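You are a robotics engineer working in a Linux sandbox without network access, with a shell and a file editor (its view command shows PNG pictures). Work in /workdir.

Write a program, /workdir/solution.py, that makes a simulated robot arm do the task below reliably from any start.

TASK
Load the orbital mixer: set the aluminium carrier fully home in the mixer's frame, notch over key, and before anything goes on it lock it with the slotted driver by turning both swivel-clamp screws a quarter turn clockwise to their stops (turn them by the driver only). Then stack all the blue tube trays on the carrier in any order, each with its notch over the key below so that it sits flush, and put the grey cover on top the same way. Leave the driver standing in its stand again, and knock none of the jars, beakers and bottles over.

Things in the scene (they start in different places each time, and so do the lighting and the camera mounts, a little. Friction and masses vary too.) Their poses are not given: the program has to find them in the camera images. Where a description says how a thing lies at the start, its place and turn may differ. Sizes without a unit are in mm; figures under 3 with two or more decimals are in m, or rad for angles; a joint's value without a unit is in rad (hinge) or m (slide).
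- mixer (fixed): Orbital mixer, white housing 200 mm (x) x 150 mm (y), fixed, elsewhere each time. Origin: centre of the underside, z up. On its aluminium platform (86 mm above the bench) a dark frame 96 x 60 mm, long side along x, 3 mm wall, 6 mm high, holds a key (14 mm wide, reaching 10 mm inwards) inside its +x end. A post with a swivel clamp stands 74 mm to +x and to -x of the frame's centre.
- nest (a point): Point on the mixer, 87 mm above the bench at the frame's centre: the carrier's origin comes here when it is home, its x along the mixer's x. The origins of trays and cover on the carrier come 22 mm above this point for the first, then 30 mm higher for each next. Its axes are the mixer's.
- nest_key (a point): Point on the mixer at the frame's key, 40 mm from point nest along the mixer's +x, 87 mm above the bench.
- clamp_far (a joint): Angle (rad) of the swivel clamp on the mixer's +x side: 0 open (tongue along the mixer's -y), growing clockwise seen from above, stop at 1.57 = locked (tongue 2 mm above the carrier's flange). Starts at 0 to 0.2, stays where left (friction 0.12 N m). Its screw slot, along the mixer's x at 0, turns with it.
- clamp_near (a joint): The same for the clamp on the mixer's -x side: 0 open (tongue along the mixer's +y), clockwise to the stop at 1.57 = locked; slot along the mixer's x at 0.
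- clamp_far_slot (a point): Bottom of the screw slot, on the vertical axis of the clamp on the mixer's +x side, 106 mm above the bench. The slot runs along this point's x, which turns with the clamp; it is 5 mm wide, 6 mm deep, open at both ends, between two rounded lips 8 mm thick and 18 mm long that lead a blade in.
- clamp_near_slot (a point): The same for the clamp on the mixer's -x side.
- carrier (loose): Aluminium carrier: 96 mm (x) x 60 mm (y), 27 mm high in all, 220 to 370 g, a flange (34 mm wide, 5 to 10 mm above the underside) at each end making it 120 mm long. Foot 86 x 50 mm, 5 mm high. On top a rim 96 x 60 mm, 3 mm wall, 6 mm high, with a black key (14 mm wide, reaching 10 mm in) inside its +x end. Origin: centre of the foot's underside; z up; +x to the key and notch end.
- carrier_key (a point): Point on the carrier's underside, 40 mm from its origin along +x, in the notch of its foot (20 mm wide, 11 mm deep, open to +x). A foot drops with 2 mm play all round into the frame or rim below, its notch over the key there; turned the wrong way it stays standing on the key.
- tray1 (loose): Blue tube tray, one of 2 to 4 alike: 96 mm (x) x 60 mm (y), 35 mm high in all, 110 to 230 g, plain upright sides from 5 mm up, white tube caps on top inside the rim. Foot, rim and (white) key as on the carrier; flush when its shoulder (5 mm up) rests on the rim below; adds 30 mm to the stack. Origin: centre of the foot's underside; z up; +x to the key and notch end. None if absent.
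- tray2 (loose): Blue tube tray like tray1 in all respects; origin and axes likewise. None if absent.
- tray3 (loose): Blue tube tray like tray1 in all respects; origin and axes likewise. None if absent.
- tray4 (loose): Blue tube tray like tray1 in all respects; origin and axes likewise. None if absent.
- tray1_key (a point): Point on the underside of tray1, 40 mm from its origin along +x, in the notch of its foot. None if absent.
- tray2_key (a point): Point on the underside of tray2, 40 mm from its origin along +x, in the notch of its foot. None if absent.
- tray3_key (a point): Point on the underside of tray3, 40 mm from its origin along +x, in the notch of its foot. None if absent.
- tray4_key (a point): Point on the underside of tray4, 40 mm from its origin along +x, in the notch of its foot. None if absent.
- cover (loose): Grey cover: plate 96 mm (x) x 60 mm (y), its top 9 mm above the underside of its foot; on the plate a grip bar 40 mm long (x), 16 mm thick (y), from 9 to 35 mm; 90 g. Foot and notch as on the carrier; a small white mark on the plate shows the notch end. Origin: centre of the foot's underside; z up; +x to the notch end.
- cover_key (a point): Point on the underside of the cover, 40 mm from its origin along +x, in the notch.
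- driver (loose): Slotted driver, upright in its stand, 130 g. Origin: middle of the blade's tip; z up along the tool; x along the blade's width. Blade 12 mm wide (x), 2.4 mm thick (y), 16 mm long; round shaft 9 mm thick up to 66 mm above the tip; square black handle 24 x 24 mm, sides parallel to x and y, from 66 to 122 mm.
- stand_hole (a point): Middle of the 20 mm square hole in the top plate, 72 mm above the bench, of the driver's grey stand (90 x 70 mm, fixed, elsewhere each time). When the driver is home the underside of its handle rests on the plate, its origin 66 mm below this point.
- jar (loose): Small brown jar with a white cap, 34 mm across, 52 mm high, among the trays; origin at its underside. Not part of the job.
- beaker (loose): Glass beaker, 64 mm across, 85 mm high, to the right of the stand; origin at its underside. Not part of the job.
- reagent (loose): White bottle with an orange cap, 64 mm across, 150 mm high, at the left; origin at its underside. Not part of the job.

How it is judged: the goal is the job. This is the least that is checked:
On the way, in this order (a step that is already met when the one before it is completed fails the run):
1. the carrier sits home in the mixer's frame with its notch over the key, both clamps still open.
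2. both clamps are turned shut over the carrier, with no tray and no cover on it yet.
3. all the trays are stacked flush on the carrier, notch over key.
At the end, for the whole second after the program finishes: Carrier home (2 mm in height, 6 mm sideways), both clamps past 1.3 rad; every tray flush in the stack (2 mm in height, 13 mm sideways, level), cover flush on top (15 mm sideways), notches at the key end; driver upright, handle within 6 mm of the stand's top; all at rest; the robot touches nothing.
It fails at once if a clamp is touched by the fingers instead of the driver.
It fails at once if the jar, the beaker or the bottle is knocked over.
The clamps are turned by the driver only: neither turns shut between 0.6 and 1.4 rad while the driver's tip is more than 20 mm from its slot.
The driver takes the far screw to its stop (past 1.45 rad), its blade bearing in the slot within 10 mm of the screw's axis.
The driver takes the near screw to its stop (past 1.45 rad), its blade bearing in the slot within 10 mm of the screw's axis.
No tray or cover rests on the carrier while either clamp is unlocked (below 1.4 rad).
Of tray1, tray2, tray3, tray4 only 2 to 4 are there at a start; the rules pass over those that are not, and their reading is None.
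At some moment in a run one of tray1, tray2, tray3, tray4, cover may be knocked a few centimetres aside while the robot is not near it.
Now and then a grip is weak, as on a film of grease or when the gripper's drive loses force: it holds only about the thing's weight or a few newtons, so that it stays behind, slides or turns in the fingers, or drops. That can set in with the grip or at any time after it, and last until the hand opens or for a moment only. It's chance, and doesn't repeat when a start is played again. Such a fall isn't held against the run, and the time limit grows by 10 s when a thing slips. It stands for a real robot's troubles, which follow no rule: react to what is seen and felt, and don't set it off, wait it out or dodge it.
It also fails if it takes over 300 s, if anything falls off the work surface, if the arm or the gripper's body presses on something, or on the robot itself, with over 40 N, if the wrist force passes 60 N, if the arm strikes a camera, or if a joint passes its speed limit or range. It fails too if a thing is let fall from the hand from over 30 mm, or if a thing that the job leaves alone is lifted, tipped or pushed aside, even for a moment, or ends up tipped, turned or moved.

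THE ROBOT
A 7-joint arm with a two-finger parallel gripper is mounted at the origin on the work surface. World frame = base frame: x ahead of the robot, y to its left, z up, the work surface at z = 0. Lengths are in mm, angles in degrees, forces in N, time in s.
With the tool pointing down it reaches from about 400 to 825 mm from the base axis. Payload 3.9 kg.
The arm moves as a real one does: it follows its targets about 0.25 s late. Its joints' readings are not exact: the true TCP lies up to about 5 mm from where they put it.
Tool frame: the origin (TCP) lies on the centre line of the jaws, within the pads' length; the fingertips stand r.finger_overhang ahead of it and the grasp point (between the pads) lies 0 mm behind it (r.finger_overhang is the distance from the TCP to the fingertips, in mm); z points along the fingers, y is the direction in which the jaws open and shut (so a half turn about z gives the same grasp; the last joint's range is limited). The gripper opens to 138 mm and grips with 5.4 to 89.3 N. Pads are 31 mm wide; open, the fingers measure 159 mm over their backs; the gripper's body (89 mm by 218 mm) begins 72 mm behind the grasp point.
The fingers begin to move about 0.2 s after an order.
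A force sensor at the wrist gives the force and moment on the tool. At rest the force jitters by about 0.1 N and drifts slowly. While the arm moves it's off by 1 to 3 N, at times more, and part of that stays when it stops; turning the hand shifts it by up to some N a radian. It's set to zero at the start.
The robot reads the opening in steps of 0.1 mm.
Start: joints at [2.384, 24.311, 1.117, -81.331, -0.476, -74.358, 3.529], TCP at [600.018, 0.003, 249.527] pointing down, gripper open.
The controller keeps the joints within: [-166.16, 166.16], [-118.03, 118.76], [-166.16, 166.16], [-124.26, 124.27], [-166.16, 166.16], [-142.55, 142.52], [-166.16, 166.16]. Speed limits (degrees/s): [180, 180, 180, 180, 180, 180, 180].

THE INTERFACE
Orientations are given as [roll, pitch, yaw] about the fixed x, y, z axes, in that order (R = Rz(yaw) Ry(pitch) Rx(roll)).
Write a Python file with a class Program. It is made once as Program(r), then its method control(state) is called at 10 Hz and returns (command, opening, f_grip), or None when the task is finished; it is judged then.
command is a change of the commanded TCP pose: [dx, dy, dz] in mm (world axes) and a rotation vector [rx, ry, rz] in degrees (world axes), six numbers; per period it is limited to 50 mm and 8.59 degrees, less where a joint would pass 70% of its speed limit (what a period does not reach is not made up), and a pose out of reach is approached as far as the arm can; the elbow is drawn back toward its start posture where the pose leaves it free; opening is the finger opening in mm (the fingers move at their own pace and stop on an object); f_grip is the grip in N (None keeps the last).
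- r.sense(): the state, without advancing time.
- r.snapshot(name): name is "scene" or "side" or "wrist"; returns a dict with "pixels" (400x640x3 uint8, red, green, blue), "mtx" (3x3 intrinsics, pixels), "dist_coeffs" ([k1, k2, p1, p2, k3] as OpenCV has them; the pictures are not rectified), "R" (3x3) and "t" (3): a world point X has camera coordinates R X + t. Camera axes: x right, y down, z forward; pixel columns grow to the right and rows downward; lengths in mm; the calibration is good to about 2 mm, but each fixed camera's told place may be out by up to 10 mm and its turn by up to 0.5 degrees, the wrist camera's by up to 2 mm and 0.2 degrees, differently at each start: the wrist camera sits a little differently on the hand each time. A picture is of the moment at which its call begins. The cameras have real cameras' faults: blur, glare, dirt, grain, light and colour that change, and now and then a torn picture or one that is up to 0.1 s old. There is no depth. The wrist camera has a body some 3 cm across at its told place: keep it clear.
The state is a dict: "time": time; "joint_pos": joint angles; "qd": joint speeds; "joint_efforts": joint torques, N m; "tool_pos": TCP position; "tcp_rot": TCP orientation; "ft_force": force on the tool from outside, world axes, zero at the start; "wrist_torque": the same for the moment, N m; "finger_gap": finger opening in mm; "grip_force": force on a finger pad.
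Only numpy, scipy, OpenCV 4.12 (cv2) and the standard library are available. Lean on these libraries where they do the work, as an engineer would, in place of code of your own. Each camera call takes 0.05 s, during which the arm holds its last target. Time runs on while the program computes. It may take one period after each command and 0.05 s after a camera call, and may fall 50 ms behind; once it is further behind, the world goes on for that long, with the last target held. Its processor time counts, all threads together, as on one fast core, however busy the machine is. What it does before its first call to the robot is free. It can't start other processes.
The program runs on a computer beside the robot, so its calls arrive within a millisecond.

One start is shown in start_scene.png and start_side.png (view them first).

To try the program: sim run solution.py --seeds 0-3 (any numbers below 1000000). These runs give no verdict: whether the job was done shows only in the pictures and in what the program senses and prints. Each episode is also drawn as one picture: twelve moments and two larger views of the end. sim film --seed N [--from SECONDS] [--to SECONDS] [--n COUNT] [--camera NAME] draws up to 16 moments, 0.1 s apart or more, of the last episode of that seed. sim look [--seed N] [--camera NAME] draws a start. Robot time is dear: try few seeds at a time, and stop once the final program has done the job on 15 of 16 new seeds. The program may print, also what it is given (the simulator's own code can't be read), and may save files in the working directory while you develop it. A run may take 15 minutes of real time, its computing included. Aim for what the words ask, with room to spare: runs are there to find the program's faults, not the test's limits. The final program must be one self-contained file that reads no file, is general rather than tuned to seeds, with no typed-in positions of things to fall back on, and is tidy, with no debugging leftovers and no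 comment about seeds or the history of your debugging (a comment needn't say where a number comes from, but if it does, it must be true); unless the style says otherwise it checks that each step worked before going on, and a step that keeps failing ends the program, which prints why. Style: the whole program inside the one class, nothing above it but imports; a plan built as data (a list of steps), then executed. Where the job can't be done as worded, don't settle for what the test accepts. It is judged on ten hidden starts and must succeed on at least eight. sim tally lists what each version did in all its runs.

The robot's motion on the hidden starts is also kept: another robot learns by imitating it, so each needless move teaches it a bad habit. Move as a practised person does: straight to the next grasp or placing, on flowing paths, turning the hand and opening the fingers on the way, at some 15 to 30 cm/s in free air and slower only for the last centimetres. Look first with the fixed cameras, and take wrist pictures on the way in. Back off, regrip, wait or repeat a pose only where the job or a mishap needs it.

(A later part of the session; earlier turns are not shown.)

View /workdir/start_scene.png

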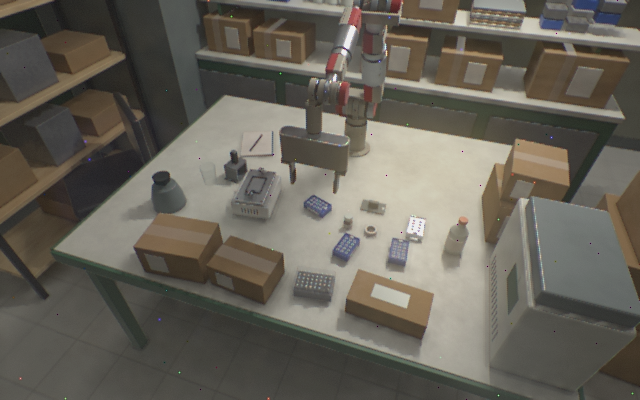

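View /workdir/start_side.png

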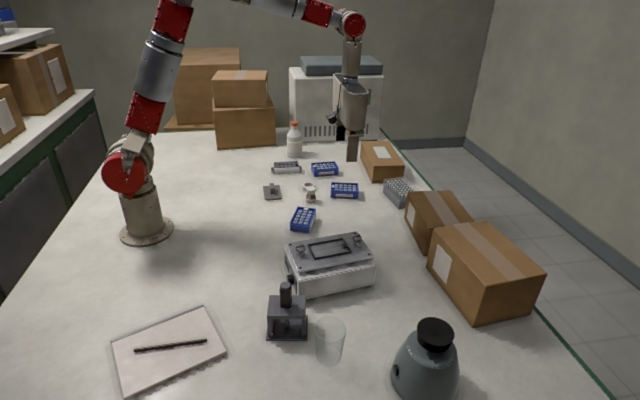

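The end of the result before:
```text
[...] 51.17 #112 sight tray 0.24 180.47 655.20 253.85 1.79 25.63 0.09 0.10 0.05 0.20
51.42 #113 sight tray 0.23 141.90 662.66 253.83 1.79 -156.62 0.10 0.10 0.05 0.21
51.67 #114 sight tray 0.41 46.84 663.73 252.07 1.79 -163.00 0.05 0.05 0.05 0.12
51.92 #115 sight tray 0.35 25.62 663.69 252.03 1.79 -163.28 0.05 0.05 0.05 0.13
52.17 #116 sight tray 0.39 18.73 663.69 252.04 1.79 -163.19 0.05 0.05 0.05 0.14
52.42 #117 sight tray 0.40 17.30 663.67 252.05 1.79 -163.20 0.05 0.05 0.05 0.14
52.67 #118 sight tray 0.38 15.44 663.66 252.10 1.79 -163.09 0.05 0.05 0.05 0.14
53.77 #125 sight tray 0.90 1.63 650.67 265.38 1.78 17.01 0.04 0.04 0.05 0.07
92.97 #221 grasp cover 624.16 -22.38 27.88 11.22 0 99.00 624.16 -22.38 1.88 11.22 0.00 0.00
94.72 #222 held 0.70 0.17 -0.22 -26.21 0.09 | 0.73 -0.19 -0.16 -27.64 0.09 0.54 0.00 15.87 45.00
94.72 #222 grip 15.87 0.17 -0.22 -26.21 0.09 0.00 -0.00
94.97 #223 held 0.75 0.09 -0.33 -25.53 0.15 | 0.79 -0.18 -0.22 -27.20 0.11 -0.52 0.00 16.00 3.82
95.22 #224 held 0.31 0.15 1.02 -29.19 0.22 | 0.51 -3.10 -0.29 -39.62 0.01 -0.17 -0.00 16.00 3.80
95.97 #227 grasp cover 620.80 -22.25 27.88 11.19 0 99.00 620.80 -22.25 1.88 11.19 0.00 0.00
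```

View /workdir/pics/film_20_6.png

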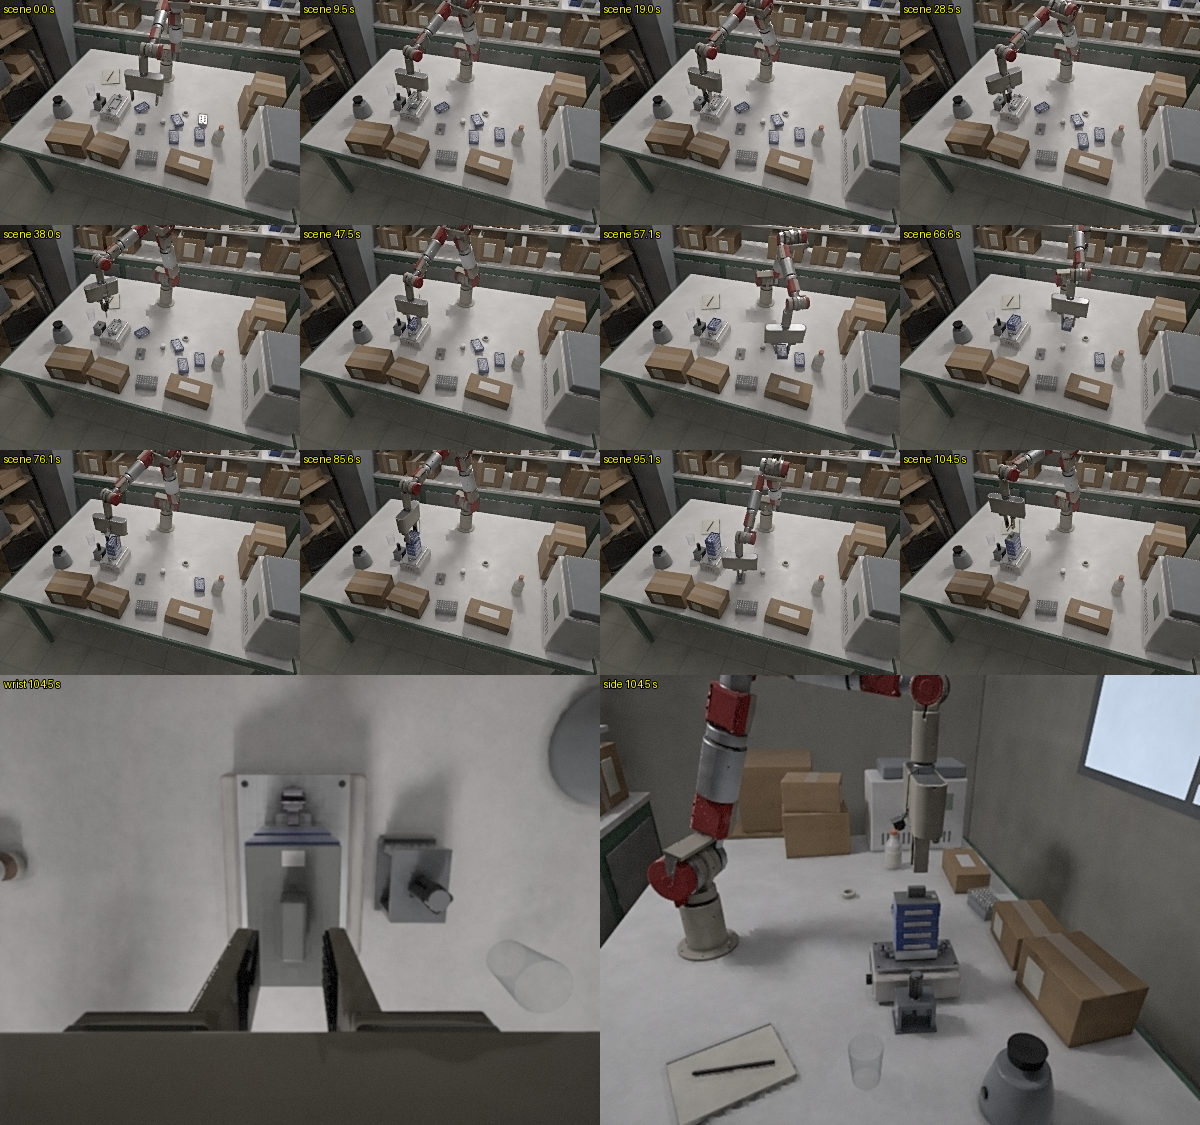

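```bash
cd /workdir; cat > /tmp/j.py <<'E'
import sys,pickle,numpy as np
np.set_printoptions(precision=2,suppress=True,linewidth=200)
for r,t0,t1 in ((1,25.6,28.7),(2,84,86.6)):
  d=pickle.load(open(f'data/r{r}.pkl','rb'))
  for st,tg,op,cpu,h in d['log']:
    if t0<=st['time']<=t1: print('%.2f'%st['time'],tg[:4].round(1),(st['tool_pos']-tg[:3]).round(1),st['joint_pos'])
  print()
E
python3 /tmp/j.py;  python3 dev/show.py 2 14 19 sight,feel | cut -c1-110; python3 dev/show.py 2 24 38 sight,feel,held | awk '{printf "%s:%s ",$4,$5}'
cat > /tmp/c.py <<'E'
import sys; sys.path.insert(0,'dev')
from cal import *
ims=calib('tray',lambda a:[("box",0,0,a[0],a[1],35,5,-1,1),("box",a[2],0,a[3],a[4],a[5],a[5],1,1)]+[("disc",a[6]*i+a[7],a[8]*j,d,d,a[11],a[11],s,1) for i in range(-2,3) for j in(-1,0,1) for d,s in((a[9],1),(a[10],-1))],
 [96,60,40,10,14.4,35,15.5,-3.5,16.5,11.6,5.7,32],[([1.3,-.4,-21.8,0],[V(2,k) for k in(95,97)],1),([-.1,-.3,-22.4,0],[V(2,k) for k in(132,136)],1),([1.2,-.3,-22.4,180],[V(2,k) for k in(158,164)],1),([-1,-.6,-27,-90],[V(2,k) for k in(195,200)],1),([650.7,265.4,1.8,17],[V(2,k) for k in(125,126)],0)],1.)[::2]
ims+=calib('cover',lambda a:[("box",0,0,a[5],a[6],9,5,-1,1),("box",a[0],0,a[1],a[2],9.3,9.3,1,1),("box",0,0,a[3],a[4],35,35,0,1)],[37,10.3,14.3,38,14,96,60],[([0,-.2,-26.2,0],[V(2,k) for k in(231,234,237)],1),([620.8,-22.2,1.8,11.2],[V(2,k) for k in(226,227)],0),([624.2,-22.3,1.8,11.2],[V(2,k) for k in(220,221)],0)],1.)[::2]
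for r,k in ((2,39),(2,40),(2,46),(2,54),(2,66),(1,50),(1,56)):
    v=V(r,k); T,q,_=p.fit(v,'driver',v.hand@p.pose(0,0,-92) if k!=39 else p.pose(498.8,-370.5,7.5,20.8),[2,1,.1,1,.01,.01]); ims.append(draw(v,55))
sheet(ims)
E
python3 /tmp/c.py
```

View /workdir/pics/z.png

```text
25.62 [ 643.2 -174.4  224.8  -66. ] [ 3.  -1.2  3.3] [-15.65  32.03   5.55 -71.85  -3.02 -75.9   79.98]
25.72 [ 643.2 -174.4  224.8  -56.1] [ 2.9 -1.1  3.4] [-16.43  31.87   6.86 -72.09  -3.71 -75.9   74.11]
25.87 [ 643.2 -174.4  224.8  -49.5] [ 3.  -1.3  3.4] [-17.61  31.64   8.82 -72.46  -4.74 -75.87  64.78]
25.97 [ 643.  -174.3  223.4  -39.6] [ 3.3 -1.4  4.8] [-18.34  31.51  10.03 -72.69  -5.37 -75.87  58.86]
26.12 [ 642.8 -174.2  222.2  -33. ] [ 3.5 -1.6  6. ] [-19.45  31.33  11.83 -73.04  -6.31 -75.86  49.46]
26.22 [ 643.  -174.4  222.7  -23.3] [ 3.2 -1.6  5.1] [-20.09  31.14  12.89 -73.48  -6.92 -75.58  43.55]
26.37 [ 643.2 -174.5  223.2  -18.2] [ 2.5 -1.3  3.6] [-20.99  30.67  14.4  -74.51  -7.86 -74.76  34.21]
26.47 [ 643.2 -174.7  223.8  -13.3] [ 1.1 -0.5  2.7] [-21.59  30.52  15.4  -74.85  -8.36 -74.84  28.24]
26.62 [ 643.2 -174.8  223.6  -12. ] [ 2.2 -1.6  3.5] [-22.52  30.52  16.74 -74.86  -8.96 -74.94  19.35]
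26.72 [ 643.2 -174.8  215.4  -11.8] [ 0.5 -3.9 11.8] [-22.94  30.53  17.13 -74.87  -9.22 -75.23  14.67]
26.87 [ 643.2 -174.8  212.3  -11.8] [-2.7 -8.9 15. ] [-23.46  30.53  17.28 -74.86  -9.39 -75.6    9.76]
26.97 [ 643.2 -174.6  212.5  -11.9] [ -3.5 -12.1  14.8] [-23.72  30.52  17.28 -74.87  -9.39 -75.57   8.09]
27.12 [ 643.2 -174.4  212.8  -11.9] [ 0.3 -7.6 10.1] [-23.26  30.79  17.21 -75.07  -9.35 -74.86   6.86]
27.22 [ 643.2 -174.4  212.8  -11.9] [ 2.6 -1.5  5.6] [-22.59  31.03  16.91 -75.29  -9.12 -74.36   6.47]
27.37 [ 643.2 -174.4  212.8  -11.9] [2.7 5.9 2.1] [-21.87  31.23  16.57 -75.41  -8.73 -74.38   6.11]
27.47 [ 643.2 -174.4  212.6  -11.9] [2.8 6.  1.2] [-21.69  31.31  16.24 -75.41  -8.52 -74.27   5.94]
27.57 [ 643.2 -174.4  210.6  -11.9] [1.2 2.9 2.3] [-21.52  31.37  15.59 -75.41  -8.31 -74.24   5.76]
27.67 [ 643.2 -174.4  208.6  -11.9] [-0.8 -0.9  3.5] [-21.33  31.41  14.82 -75.41  -8.08 -74.24   5.57]
27.77 [ 643.2 -174.4  207.8  -11.9] [-2.5 -3.7  3.5] [-21.25  31.47  14.28 -75.41  -7.84 -74.24   5.38]
27.87 [ 643.2 -174.4  207.   -11.9] [-2.4 -5.8  3.2] [-21.22  31.56  13.92 -75.41  -7.62 -74.03   5.2 ]
27.97 [ 643.2 -174.4  206.2  -11.9] [-2.4 -6.8  2.9] [-21.04  31.64  13.5  -75.41  -7.45 -73.87   5.03]
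28.07 [ 643.2 -174.4  205.4  -11.9] [-1.1 -3.1  2.7] [-20.57  31.71  13.18 -75.41  -7.18 -73.71   4.87]
28.17 [ 643.2 -174.4  203.4  -11.9] [-0.1  0.1  3.9] [-20.06  31.77  12.81 -75.41  -6.98 -73.59   4.72]
28.27 [ 643.2 -174.4  202.6  -11.9] [0.7 2.8 3.8] [-19.59  31.84  12.43 -75.41  -6.79 -73.47   4.57]
28.37 [ 643.2 -174.4  201.8  -11.9] [1.5 4.9 3.8] [-19.19  31.9   12.1  -75.4   -6.63 -73.35   4.43]
28.47 [ 643.2 -174.4  199.8  -11.9] [1.7 6.2 5.6] [-19.08  31.93  12.01 -75.37  -6.47 -73.36   4.29]
28.57 [ 643.2 -174.4  206.4  -11.9] [ 1.7  6.  -1.2] [-18.99  31.96  11.78 -75.34  -6.28 -73.33   4.16]
28.67 [ 643.2 -174.4  212.2  -11.9] [ 1.7  5.8 -7.3] [-18.83  31.98  11.45 -75.32  -6.05 -73.25   4.03]

84.08 [535.3 -87.8 248.7  44.7] [10.5 88.5  5.6] [ -6.22  16.62  12.94 -91.78  -4.07 -71.82  -7.99]
84.22 [ 533.3 -111.7  248.7   51.5] [ 9.  77.2  5.7] [ -9.98  16.35  12.93 -92.14  -3.99 -71.72 -22.33]
84.33 [ 530.5 -147.7  248.5   61.6] [ 9.7 90.3  5.8] [-12.42  16.33  12.93 -92.17  -3.95 -71.69 -31.38]
84.47 [ 528.7 -171.7  248.4   68.4] [ 7.4 79.3  5.9] [-16.14  16.33  12.93 -92.17  -3.95 -71.57 -45.71]
84.58 [ 526.  -203.7  248.4   77.4] [ 5.7 88.4  6. ] [-18.58  16.36  12.93 -92.11  -3.95 -71.64 -54.59]
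84.72 [ 524.7 -219.   248.4   81.8] [ 3.3 69.3  6. ] [-22.2   16.88  12.93 -91.38  -3.96 -71.85 -68.71]
84.83 [ 523.5 -233.1  248.4   85.7] [ 2.  60.3  6.2] [-24.49  17.36  12.93 -90.69  -4.11 -72.08 -77.46]
84.97 [ 523.2 -236.5  248.4   86.7] [-1.7 29.5  6.1] [-27.85  18.16  12.94 -89.59  -4.33 -72.31 -88.95]
85.08 [ 523.2 -236.6  244.7   86.7] [-4.6 11.8 10. ] [-29.31  18.59  12.72 -88.98  -4.58 -72.45 -94.5 ]
85.22 [ 523.2 -236.6  239.5   86.7] [-5.6 -0.8 15. ] [ -30.51   19.07   12.73  -88.3    -4.58  -72.67 -100.11]
85.33 [ 523.2 -236.6  238.4   86.7] [-5.2 -3.3 15.1] [ -30.68   19.28   12.66  -88.14   -4.56  -72.63 -101.92]
85.47 [ 523.2 -236.6  238.4   86.7] [-4.5 -4.3  9.3] [ -30.51   19.85   12.39  -88.16   -4.56  -72.42 -103.13]
85.58 [ 523.2 -236.6  238.6   86.7] [-0.6 -4.   6.2] [ -30.19   20.16   12.19  -88.14   -4.56  -71.81 -103.48]
85.67 [ 523.1 -236.6  236.6   86.7] [ 1.8 -3.1  6. ] [ -29.82   20.37   11.88  -88.14   -4.43  -71.43 -103.71]
85.78 [ 523.1 -236.6  234.6   86.7] [ 2.1 -1.8  6.7] [ -29.44   20.5    11.52  -88.14   -4.28  -71.38 -103.88]
85.88 [ 523.1 -236.6  232.6   86.7] [ 2.2 -0.9  7.5] [ -29.09   20.59   11.15  -88.17   -4.14  -71.31 -104.01]
85.97 [ 523.1 -236.6  231.8   86.7] [1.7 0.1 5.9] [ -28.77   20.71   10.79  -88.34   -3.99  -71.14 -104.14]
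86.08 [ 523.1 -236.6  231.    86.7] [1.5 1.1 4.6] [ -28.46   20.82   10.45  -88.48   -3.86  -70.95 -104.25]
86.17 [ 523.1 -236.6  230.2   86.7] [1.7 2.1 3.6] [ -28.17   20.92   10.17  -88.6    -3.73  -70.76 -104.37]
86.28 [ 523.1 -236.6  229.4   86.7] [2.3 3.2 3.4] [ -27.89   20.99    9.93  -88.62   -3.62  -70.65 -104.5 ]
86.38 [ 523.1 -236.6  233.9   86.7] [ 2.3  3.2 -1.2] [ -27.5    21.02    9.43  -88.61   -3.5   -70.56 -104.61]
86.47 [ 523.1 -236.6  239.7   86.7] [ 2.3  3.  -7.6] [ -27.17   21.08    8.97  -88.6    -3.37  -70.46 -104.72]

14.37 #40 held 0.37 0.51 0.29 -92.41 -0.01 | 0.39 1.09 0.17 -91.35 -0.02 0.03 0.00 24.30 44.99
14.37 #40 grip 24.30 0.12 0.00 -92.41 0.00 0.00 0.00
14.62 #41 held 0.44 0.35 0.09 -92.41 -0.00 | 0.59 -0.60 0.19 -91.10 0.00 0.71 0.00 24.30 45.00
14.87 #42 held 0.47 0.35 0.21 -92.31 0.00 | 0.49 -0.35 0.26 -91.62 0.02 0.50 0.00 24.30 45.00
15.12 #43 held 0.42 0.34 0.15 -91.93 0.05 | 0.52 -1.14 0.30 -89.82 0.00 1.28 0.00 24.30 45.00
15.37 #44 held 0.43 0.35 0.21 -92.18 -0.01 | 0.74 -1.10 -0.50 -90.73 -0.04 1.22 0.00 24.30 45.00
15.62 #45 held 0.67 0.34 -0.04 -91.29 -0.00 | 0.72 -0.82 -0.52 -90.31 -0.09 1.20 -0.00 24.30 45.00
15.87 #46 held 0.66 0.36 -0.08 -91.03 -0.03 | 0.70 0.53 -0.22 -93.33 -0.01 -0.58 0.00 24.30 45.00
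16.12 #47 held 0.64 0.34 -0.07 -90.99 -0.01 | 0.67 -1.69 -0.56 -89.98 -0.07 1.72 0.00 24.30 45.00
16.37 #48 held 0.40 0.34 -0.55 -92.13 -0.02 | 0.68 -1.20 -0.57 -89.35 -0.06 1.64 0.00 24.30 45.00
16.62 #49 held 0.37 0.35 -0.48 -92.29 -0.02 | 0.66 -0.41 -0.95 -89.42 -0.10 1.24 0.00 24.30 45.00
16.87 #50 held 0.42 0.33 -0.42 -91.87 0.00 | 0.70 -0.58 -0.85 -87.40 -0.12 1.73 0.00 24.30 45.00
17.12 #51 held 0.48 0.29 -0.44 -91.66 0.01 | 0.66 -1.16 -0.94 -87.99 -0.12 1.86 0.00 24.30 45.00
17.37 #52 held 0.37 0.34 -0.46 -92.07 0.01 | 0.61 -1.17 -0.74 -90.10 -0.03 1.38 0.00 24.30 45.00
17.62 #53 held 0.34 0.37 -0.49 -92.46 -0.03 | 0.52 -0.72 -1.00 -88.99 -0.06 1.42 0.00 24.30 45.00
18.77 #54 held 0.35 0.32 -0.25 -92.41 -0.03 | 0.67 -2.60 -0.74 -88.17 -0.04 2.49 0.00 24.30 44.98
18.77 #54 insert True 3.68 -0.20 0.11 -2.60 -0.74 -88.17 -0.04 2.49 0.00
True:0.59 -0.05:0.01 0.56:-0.00 2.43:0.00 5.89:0.02 10.57:0.06 15.85:0.13 21.52:0.17 27.39:0.18 33.34:0.17 39.32:0.17 45.30:0.17 51.30:0.18 57.30:0.18 63.30:0.18 69.30:0.18 75.29:0.18 81.05:0.18 86.04:0.17 89.97:0.17 92.95:0.17 95.35:0.16 97.47:0.17 99.47:0.17 101.38:0.19 103.20:0.15 105.01:0.16 106.81:0.18 108.61:0.16 110.34:0.22 112.15:0.23 113.89:0.25 115.64:0.28 117.41:0.32 True:2.47 -0.07:-0.01 0.50:-0.02 2.42:0.01 5.91:0.03 10.71:0.03 16.07:0.10 21.72:0.16 27.58:0.16 33.49:0.17 39.44:0.17 45.40:0.17 51.37:0.18 57.34:0.17 63.31:0.16 69.29:0.17 75.24:0.19 80.98:0.18 85.95:0.17 89.86:0.16 92.83:0.15 95.21:0.15 97.27:0.16 99.19:0.15 101.04:0.15 102.86:0.16 104.66:0.17 106.46:0.16 108.25:0.16 110.01:0.21 111.77:0.23 113.60:0.19 115.36:0.23 117.12:0.27 118.89:0.29 120.65:0.33 tray [95.93 60.03 40.26  9.57 14.16 34.58 15.52 -3.   16.53 11.05  6.62 32.02] 
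 [[  0.67  -0.35 -22.21   0.1 ]
 [ -0.65  -0.31 -22.51   0.07]
 [  1.66  -0.32 -22.13 180.07]
 [ -1.17  -0.39 -26.96 -89.81]
 [650.27 265.25   1.79  17.07]] inl 0.96
cover [38.93  9.97 14.56 40.86 16.27 99.24 61.17] 
 [[ -3.    -0.18 -31.86   0.07]
 [618.46 -22.77  -2.04  11.34]
 [622.7  -23.28   1.75  11.99]] inl 0.79
```

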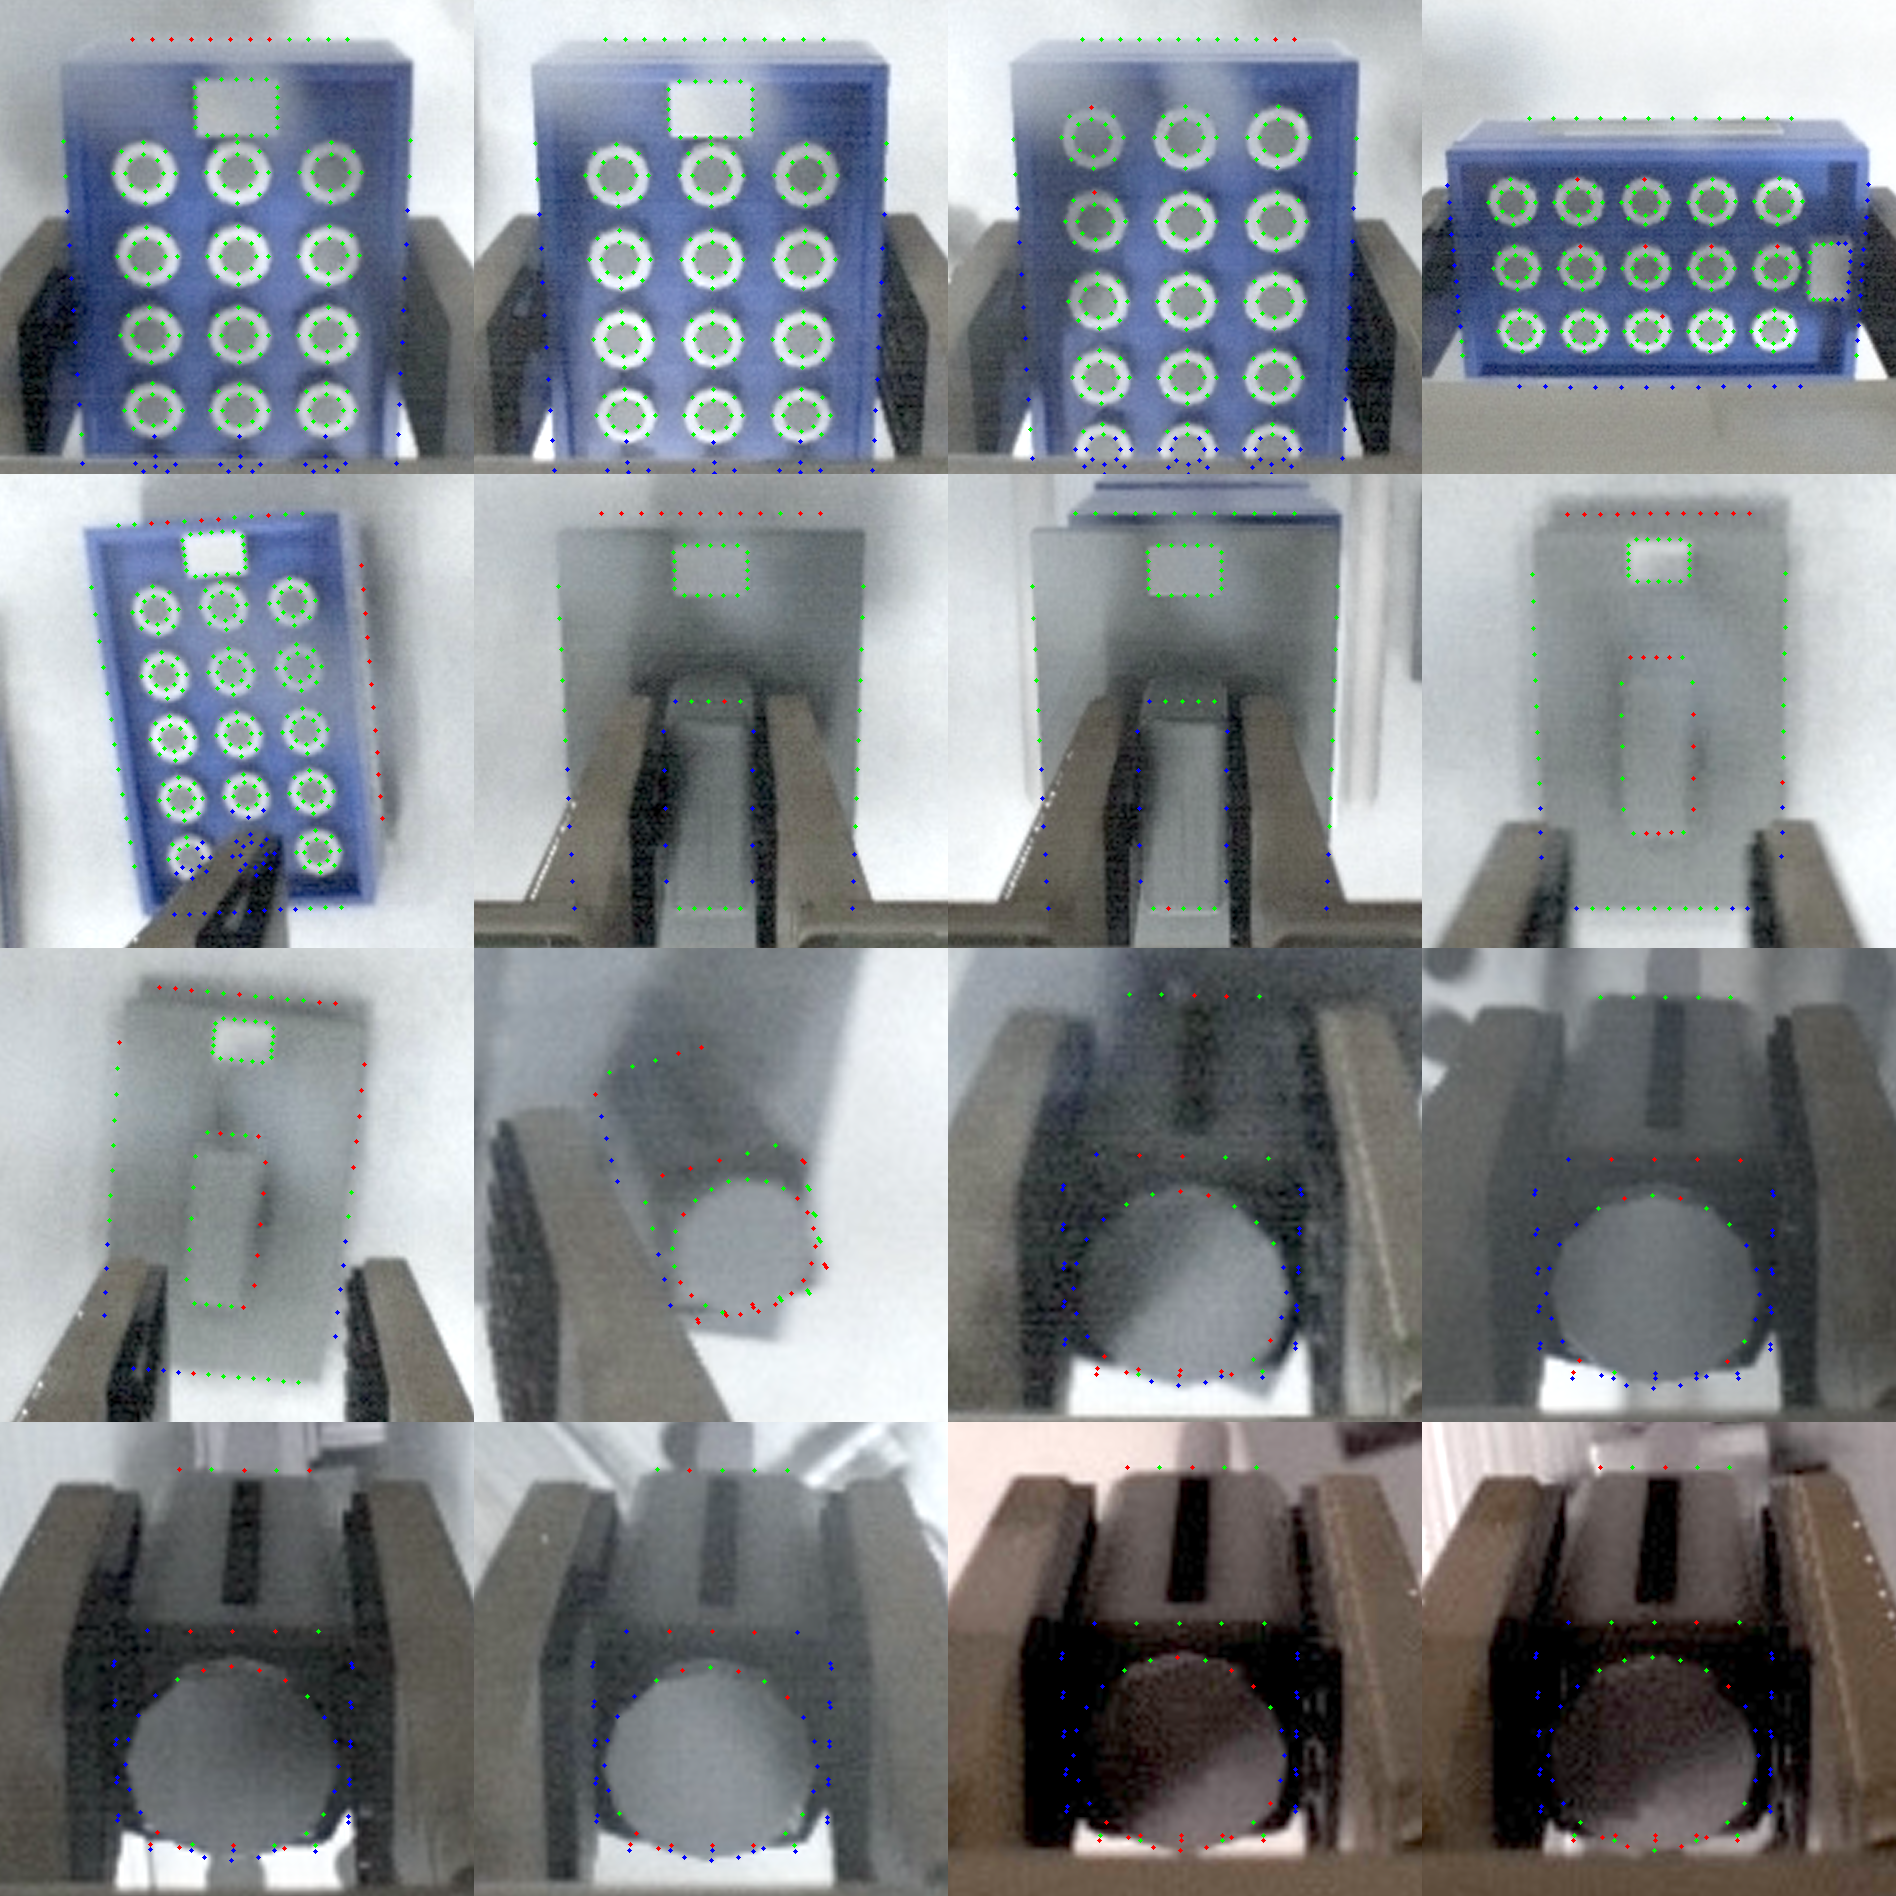

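```bash
cd /workdir; cat > /tmp/c.py <<'E'
import sys; sys.path.insert(0,'dev')
from cal import *
ims=calib('cover',lambda a:[("box",0,0,96,60,9,5,-1,1),("box",a[0],0,a[1],a[2],9.3,9.3,1,1),("box",0,0,a[3],a[4],35,35,0,1)],[40,10,14.3,38,14],[([-3,-.2,-26.2,0],[V(2,k) for k in(229,230,231,232,233,234)],1),([618,-22.7,1.8,11.3],[V(2,k) for k in(226,227)],0)],.3)
ims+=calib('driver',lambda a:[("box",0,0,a[0],a[0],122,a[4],-1,1),("box",0,0,a[5],a[5],a[1],a[1],0,1),("disc",0,0,a[2],a[2],a[3],a[3],0,1)],[22.5,121,21,126,71,23],
 [([0,-.3,-92,0],[V(1,k) for k in(50,56)],1),([0.3,-.3,-92.4,0],[V(2,k) for k in(46,54)],1),([1.5,-.3,-97,0],[V(0,k) for k in(50,68)],1),([402.7,-416.3,7.5,-26],[V(1,k) for k in(43,44)],0)])
sheet(ims)
for k in (240,241,242): print(run(2)['shots'][k][1]['tool_pos'] if k<len(run(2)['shots']) else '')
E
python3 /tmp/c.py
```

View /workdir/pics/z.png

```text
cover [40.33  9.77 14.29 37.13 15.42] 
 [[ -3.47  -0.15 -27.02  -0.12]
 [617.7  -23.     2.13  11.3 ]] inl 0.83
driver [ 22.55 121.01  20.69 125.96  72.15  23.13] 
 [[   0.34   -0.23  -92.      0.66]
 [   0.43   -1.63  -92.39   -4.02]
 [   1.11   -0.37  -97.     -0.03]
 [ 402.57 -416.37    7.5   -25.4 ]] inl 0.73
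[ 523.42 -238.94  257.39]
[ 523.16 -238.27  255.57]
```

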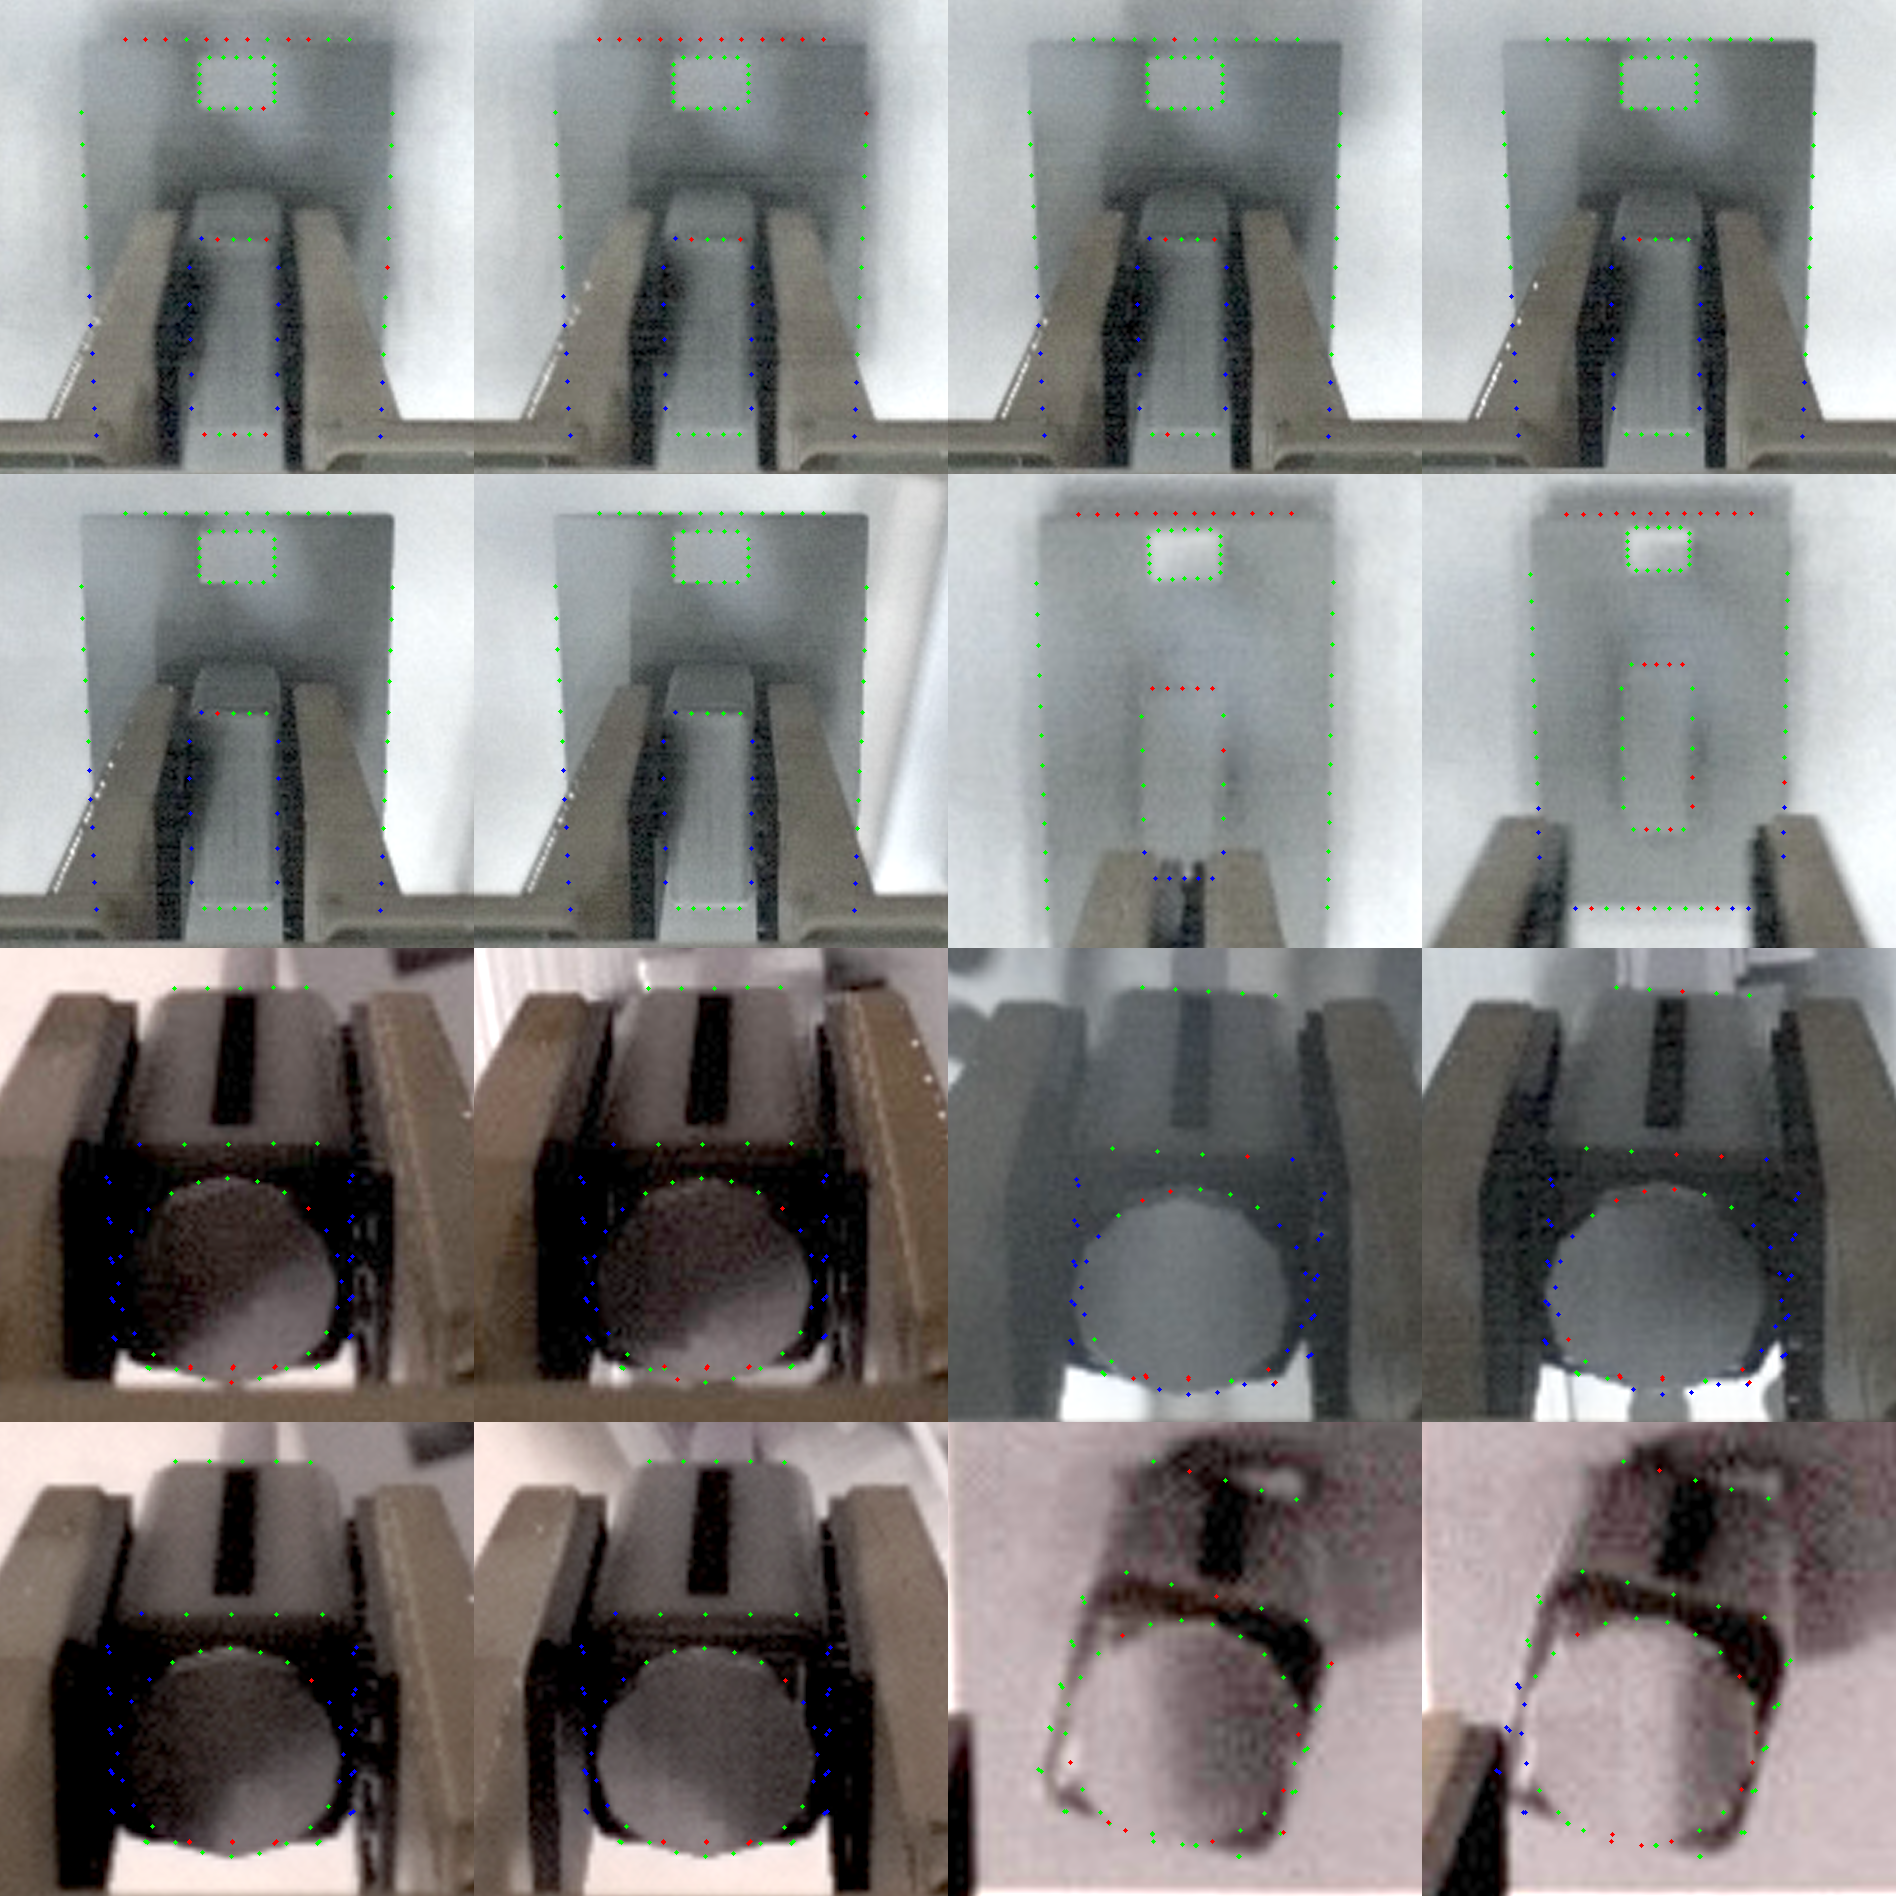

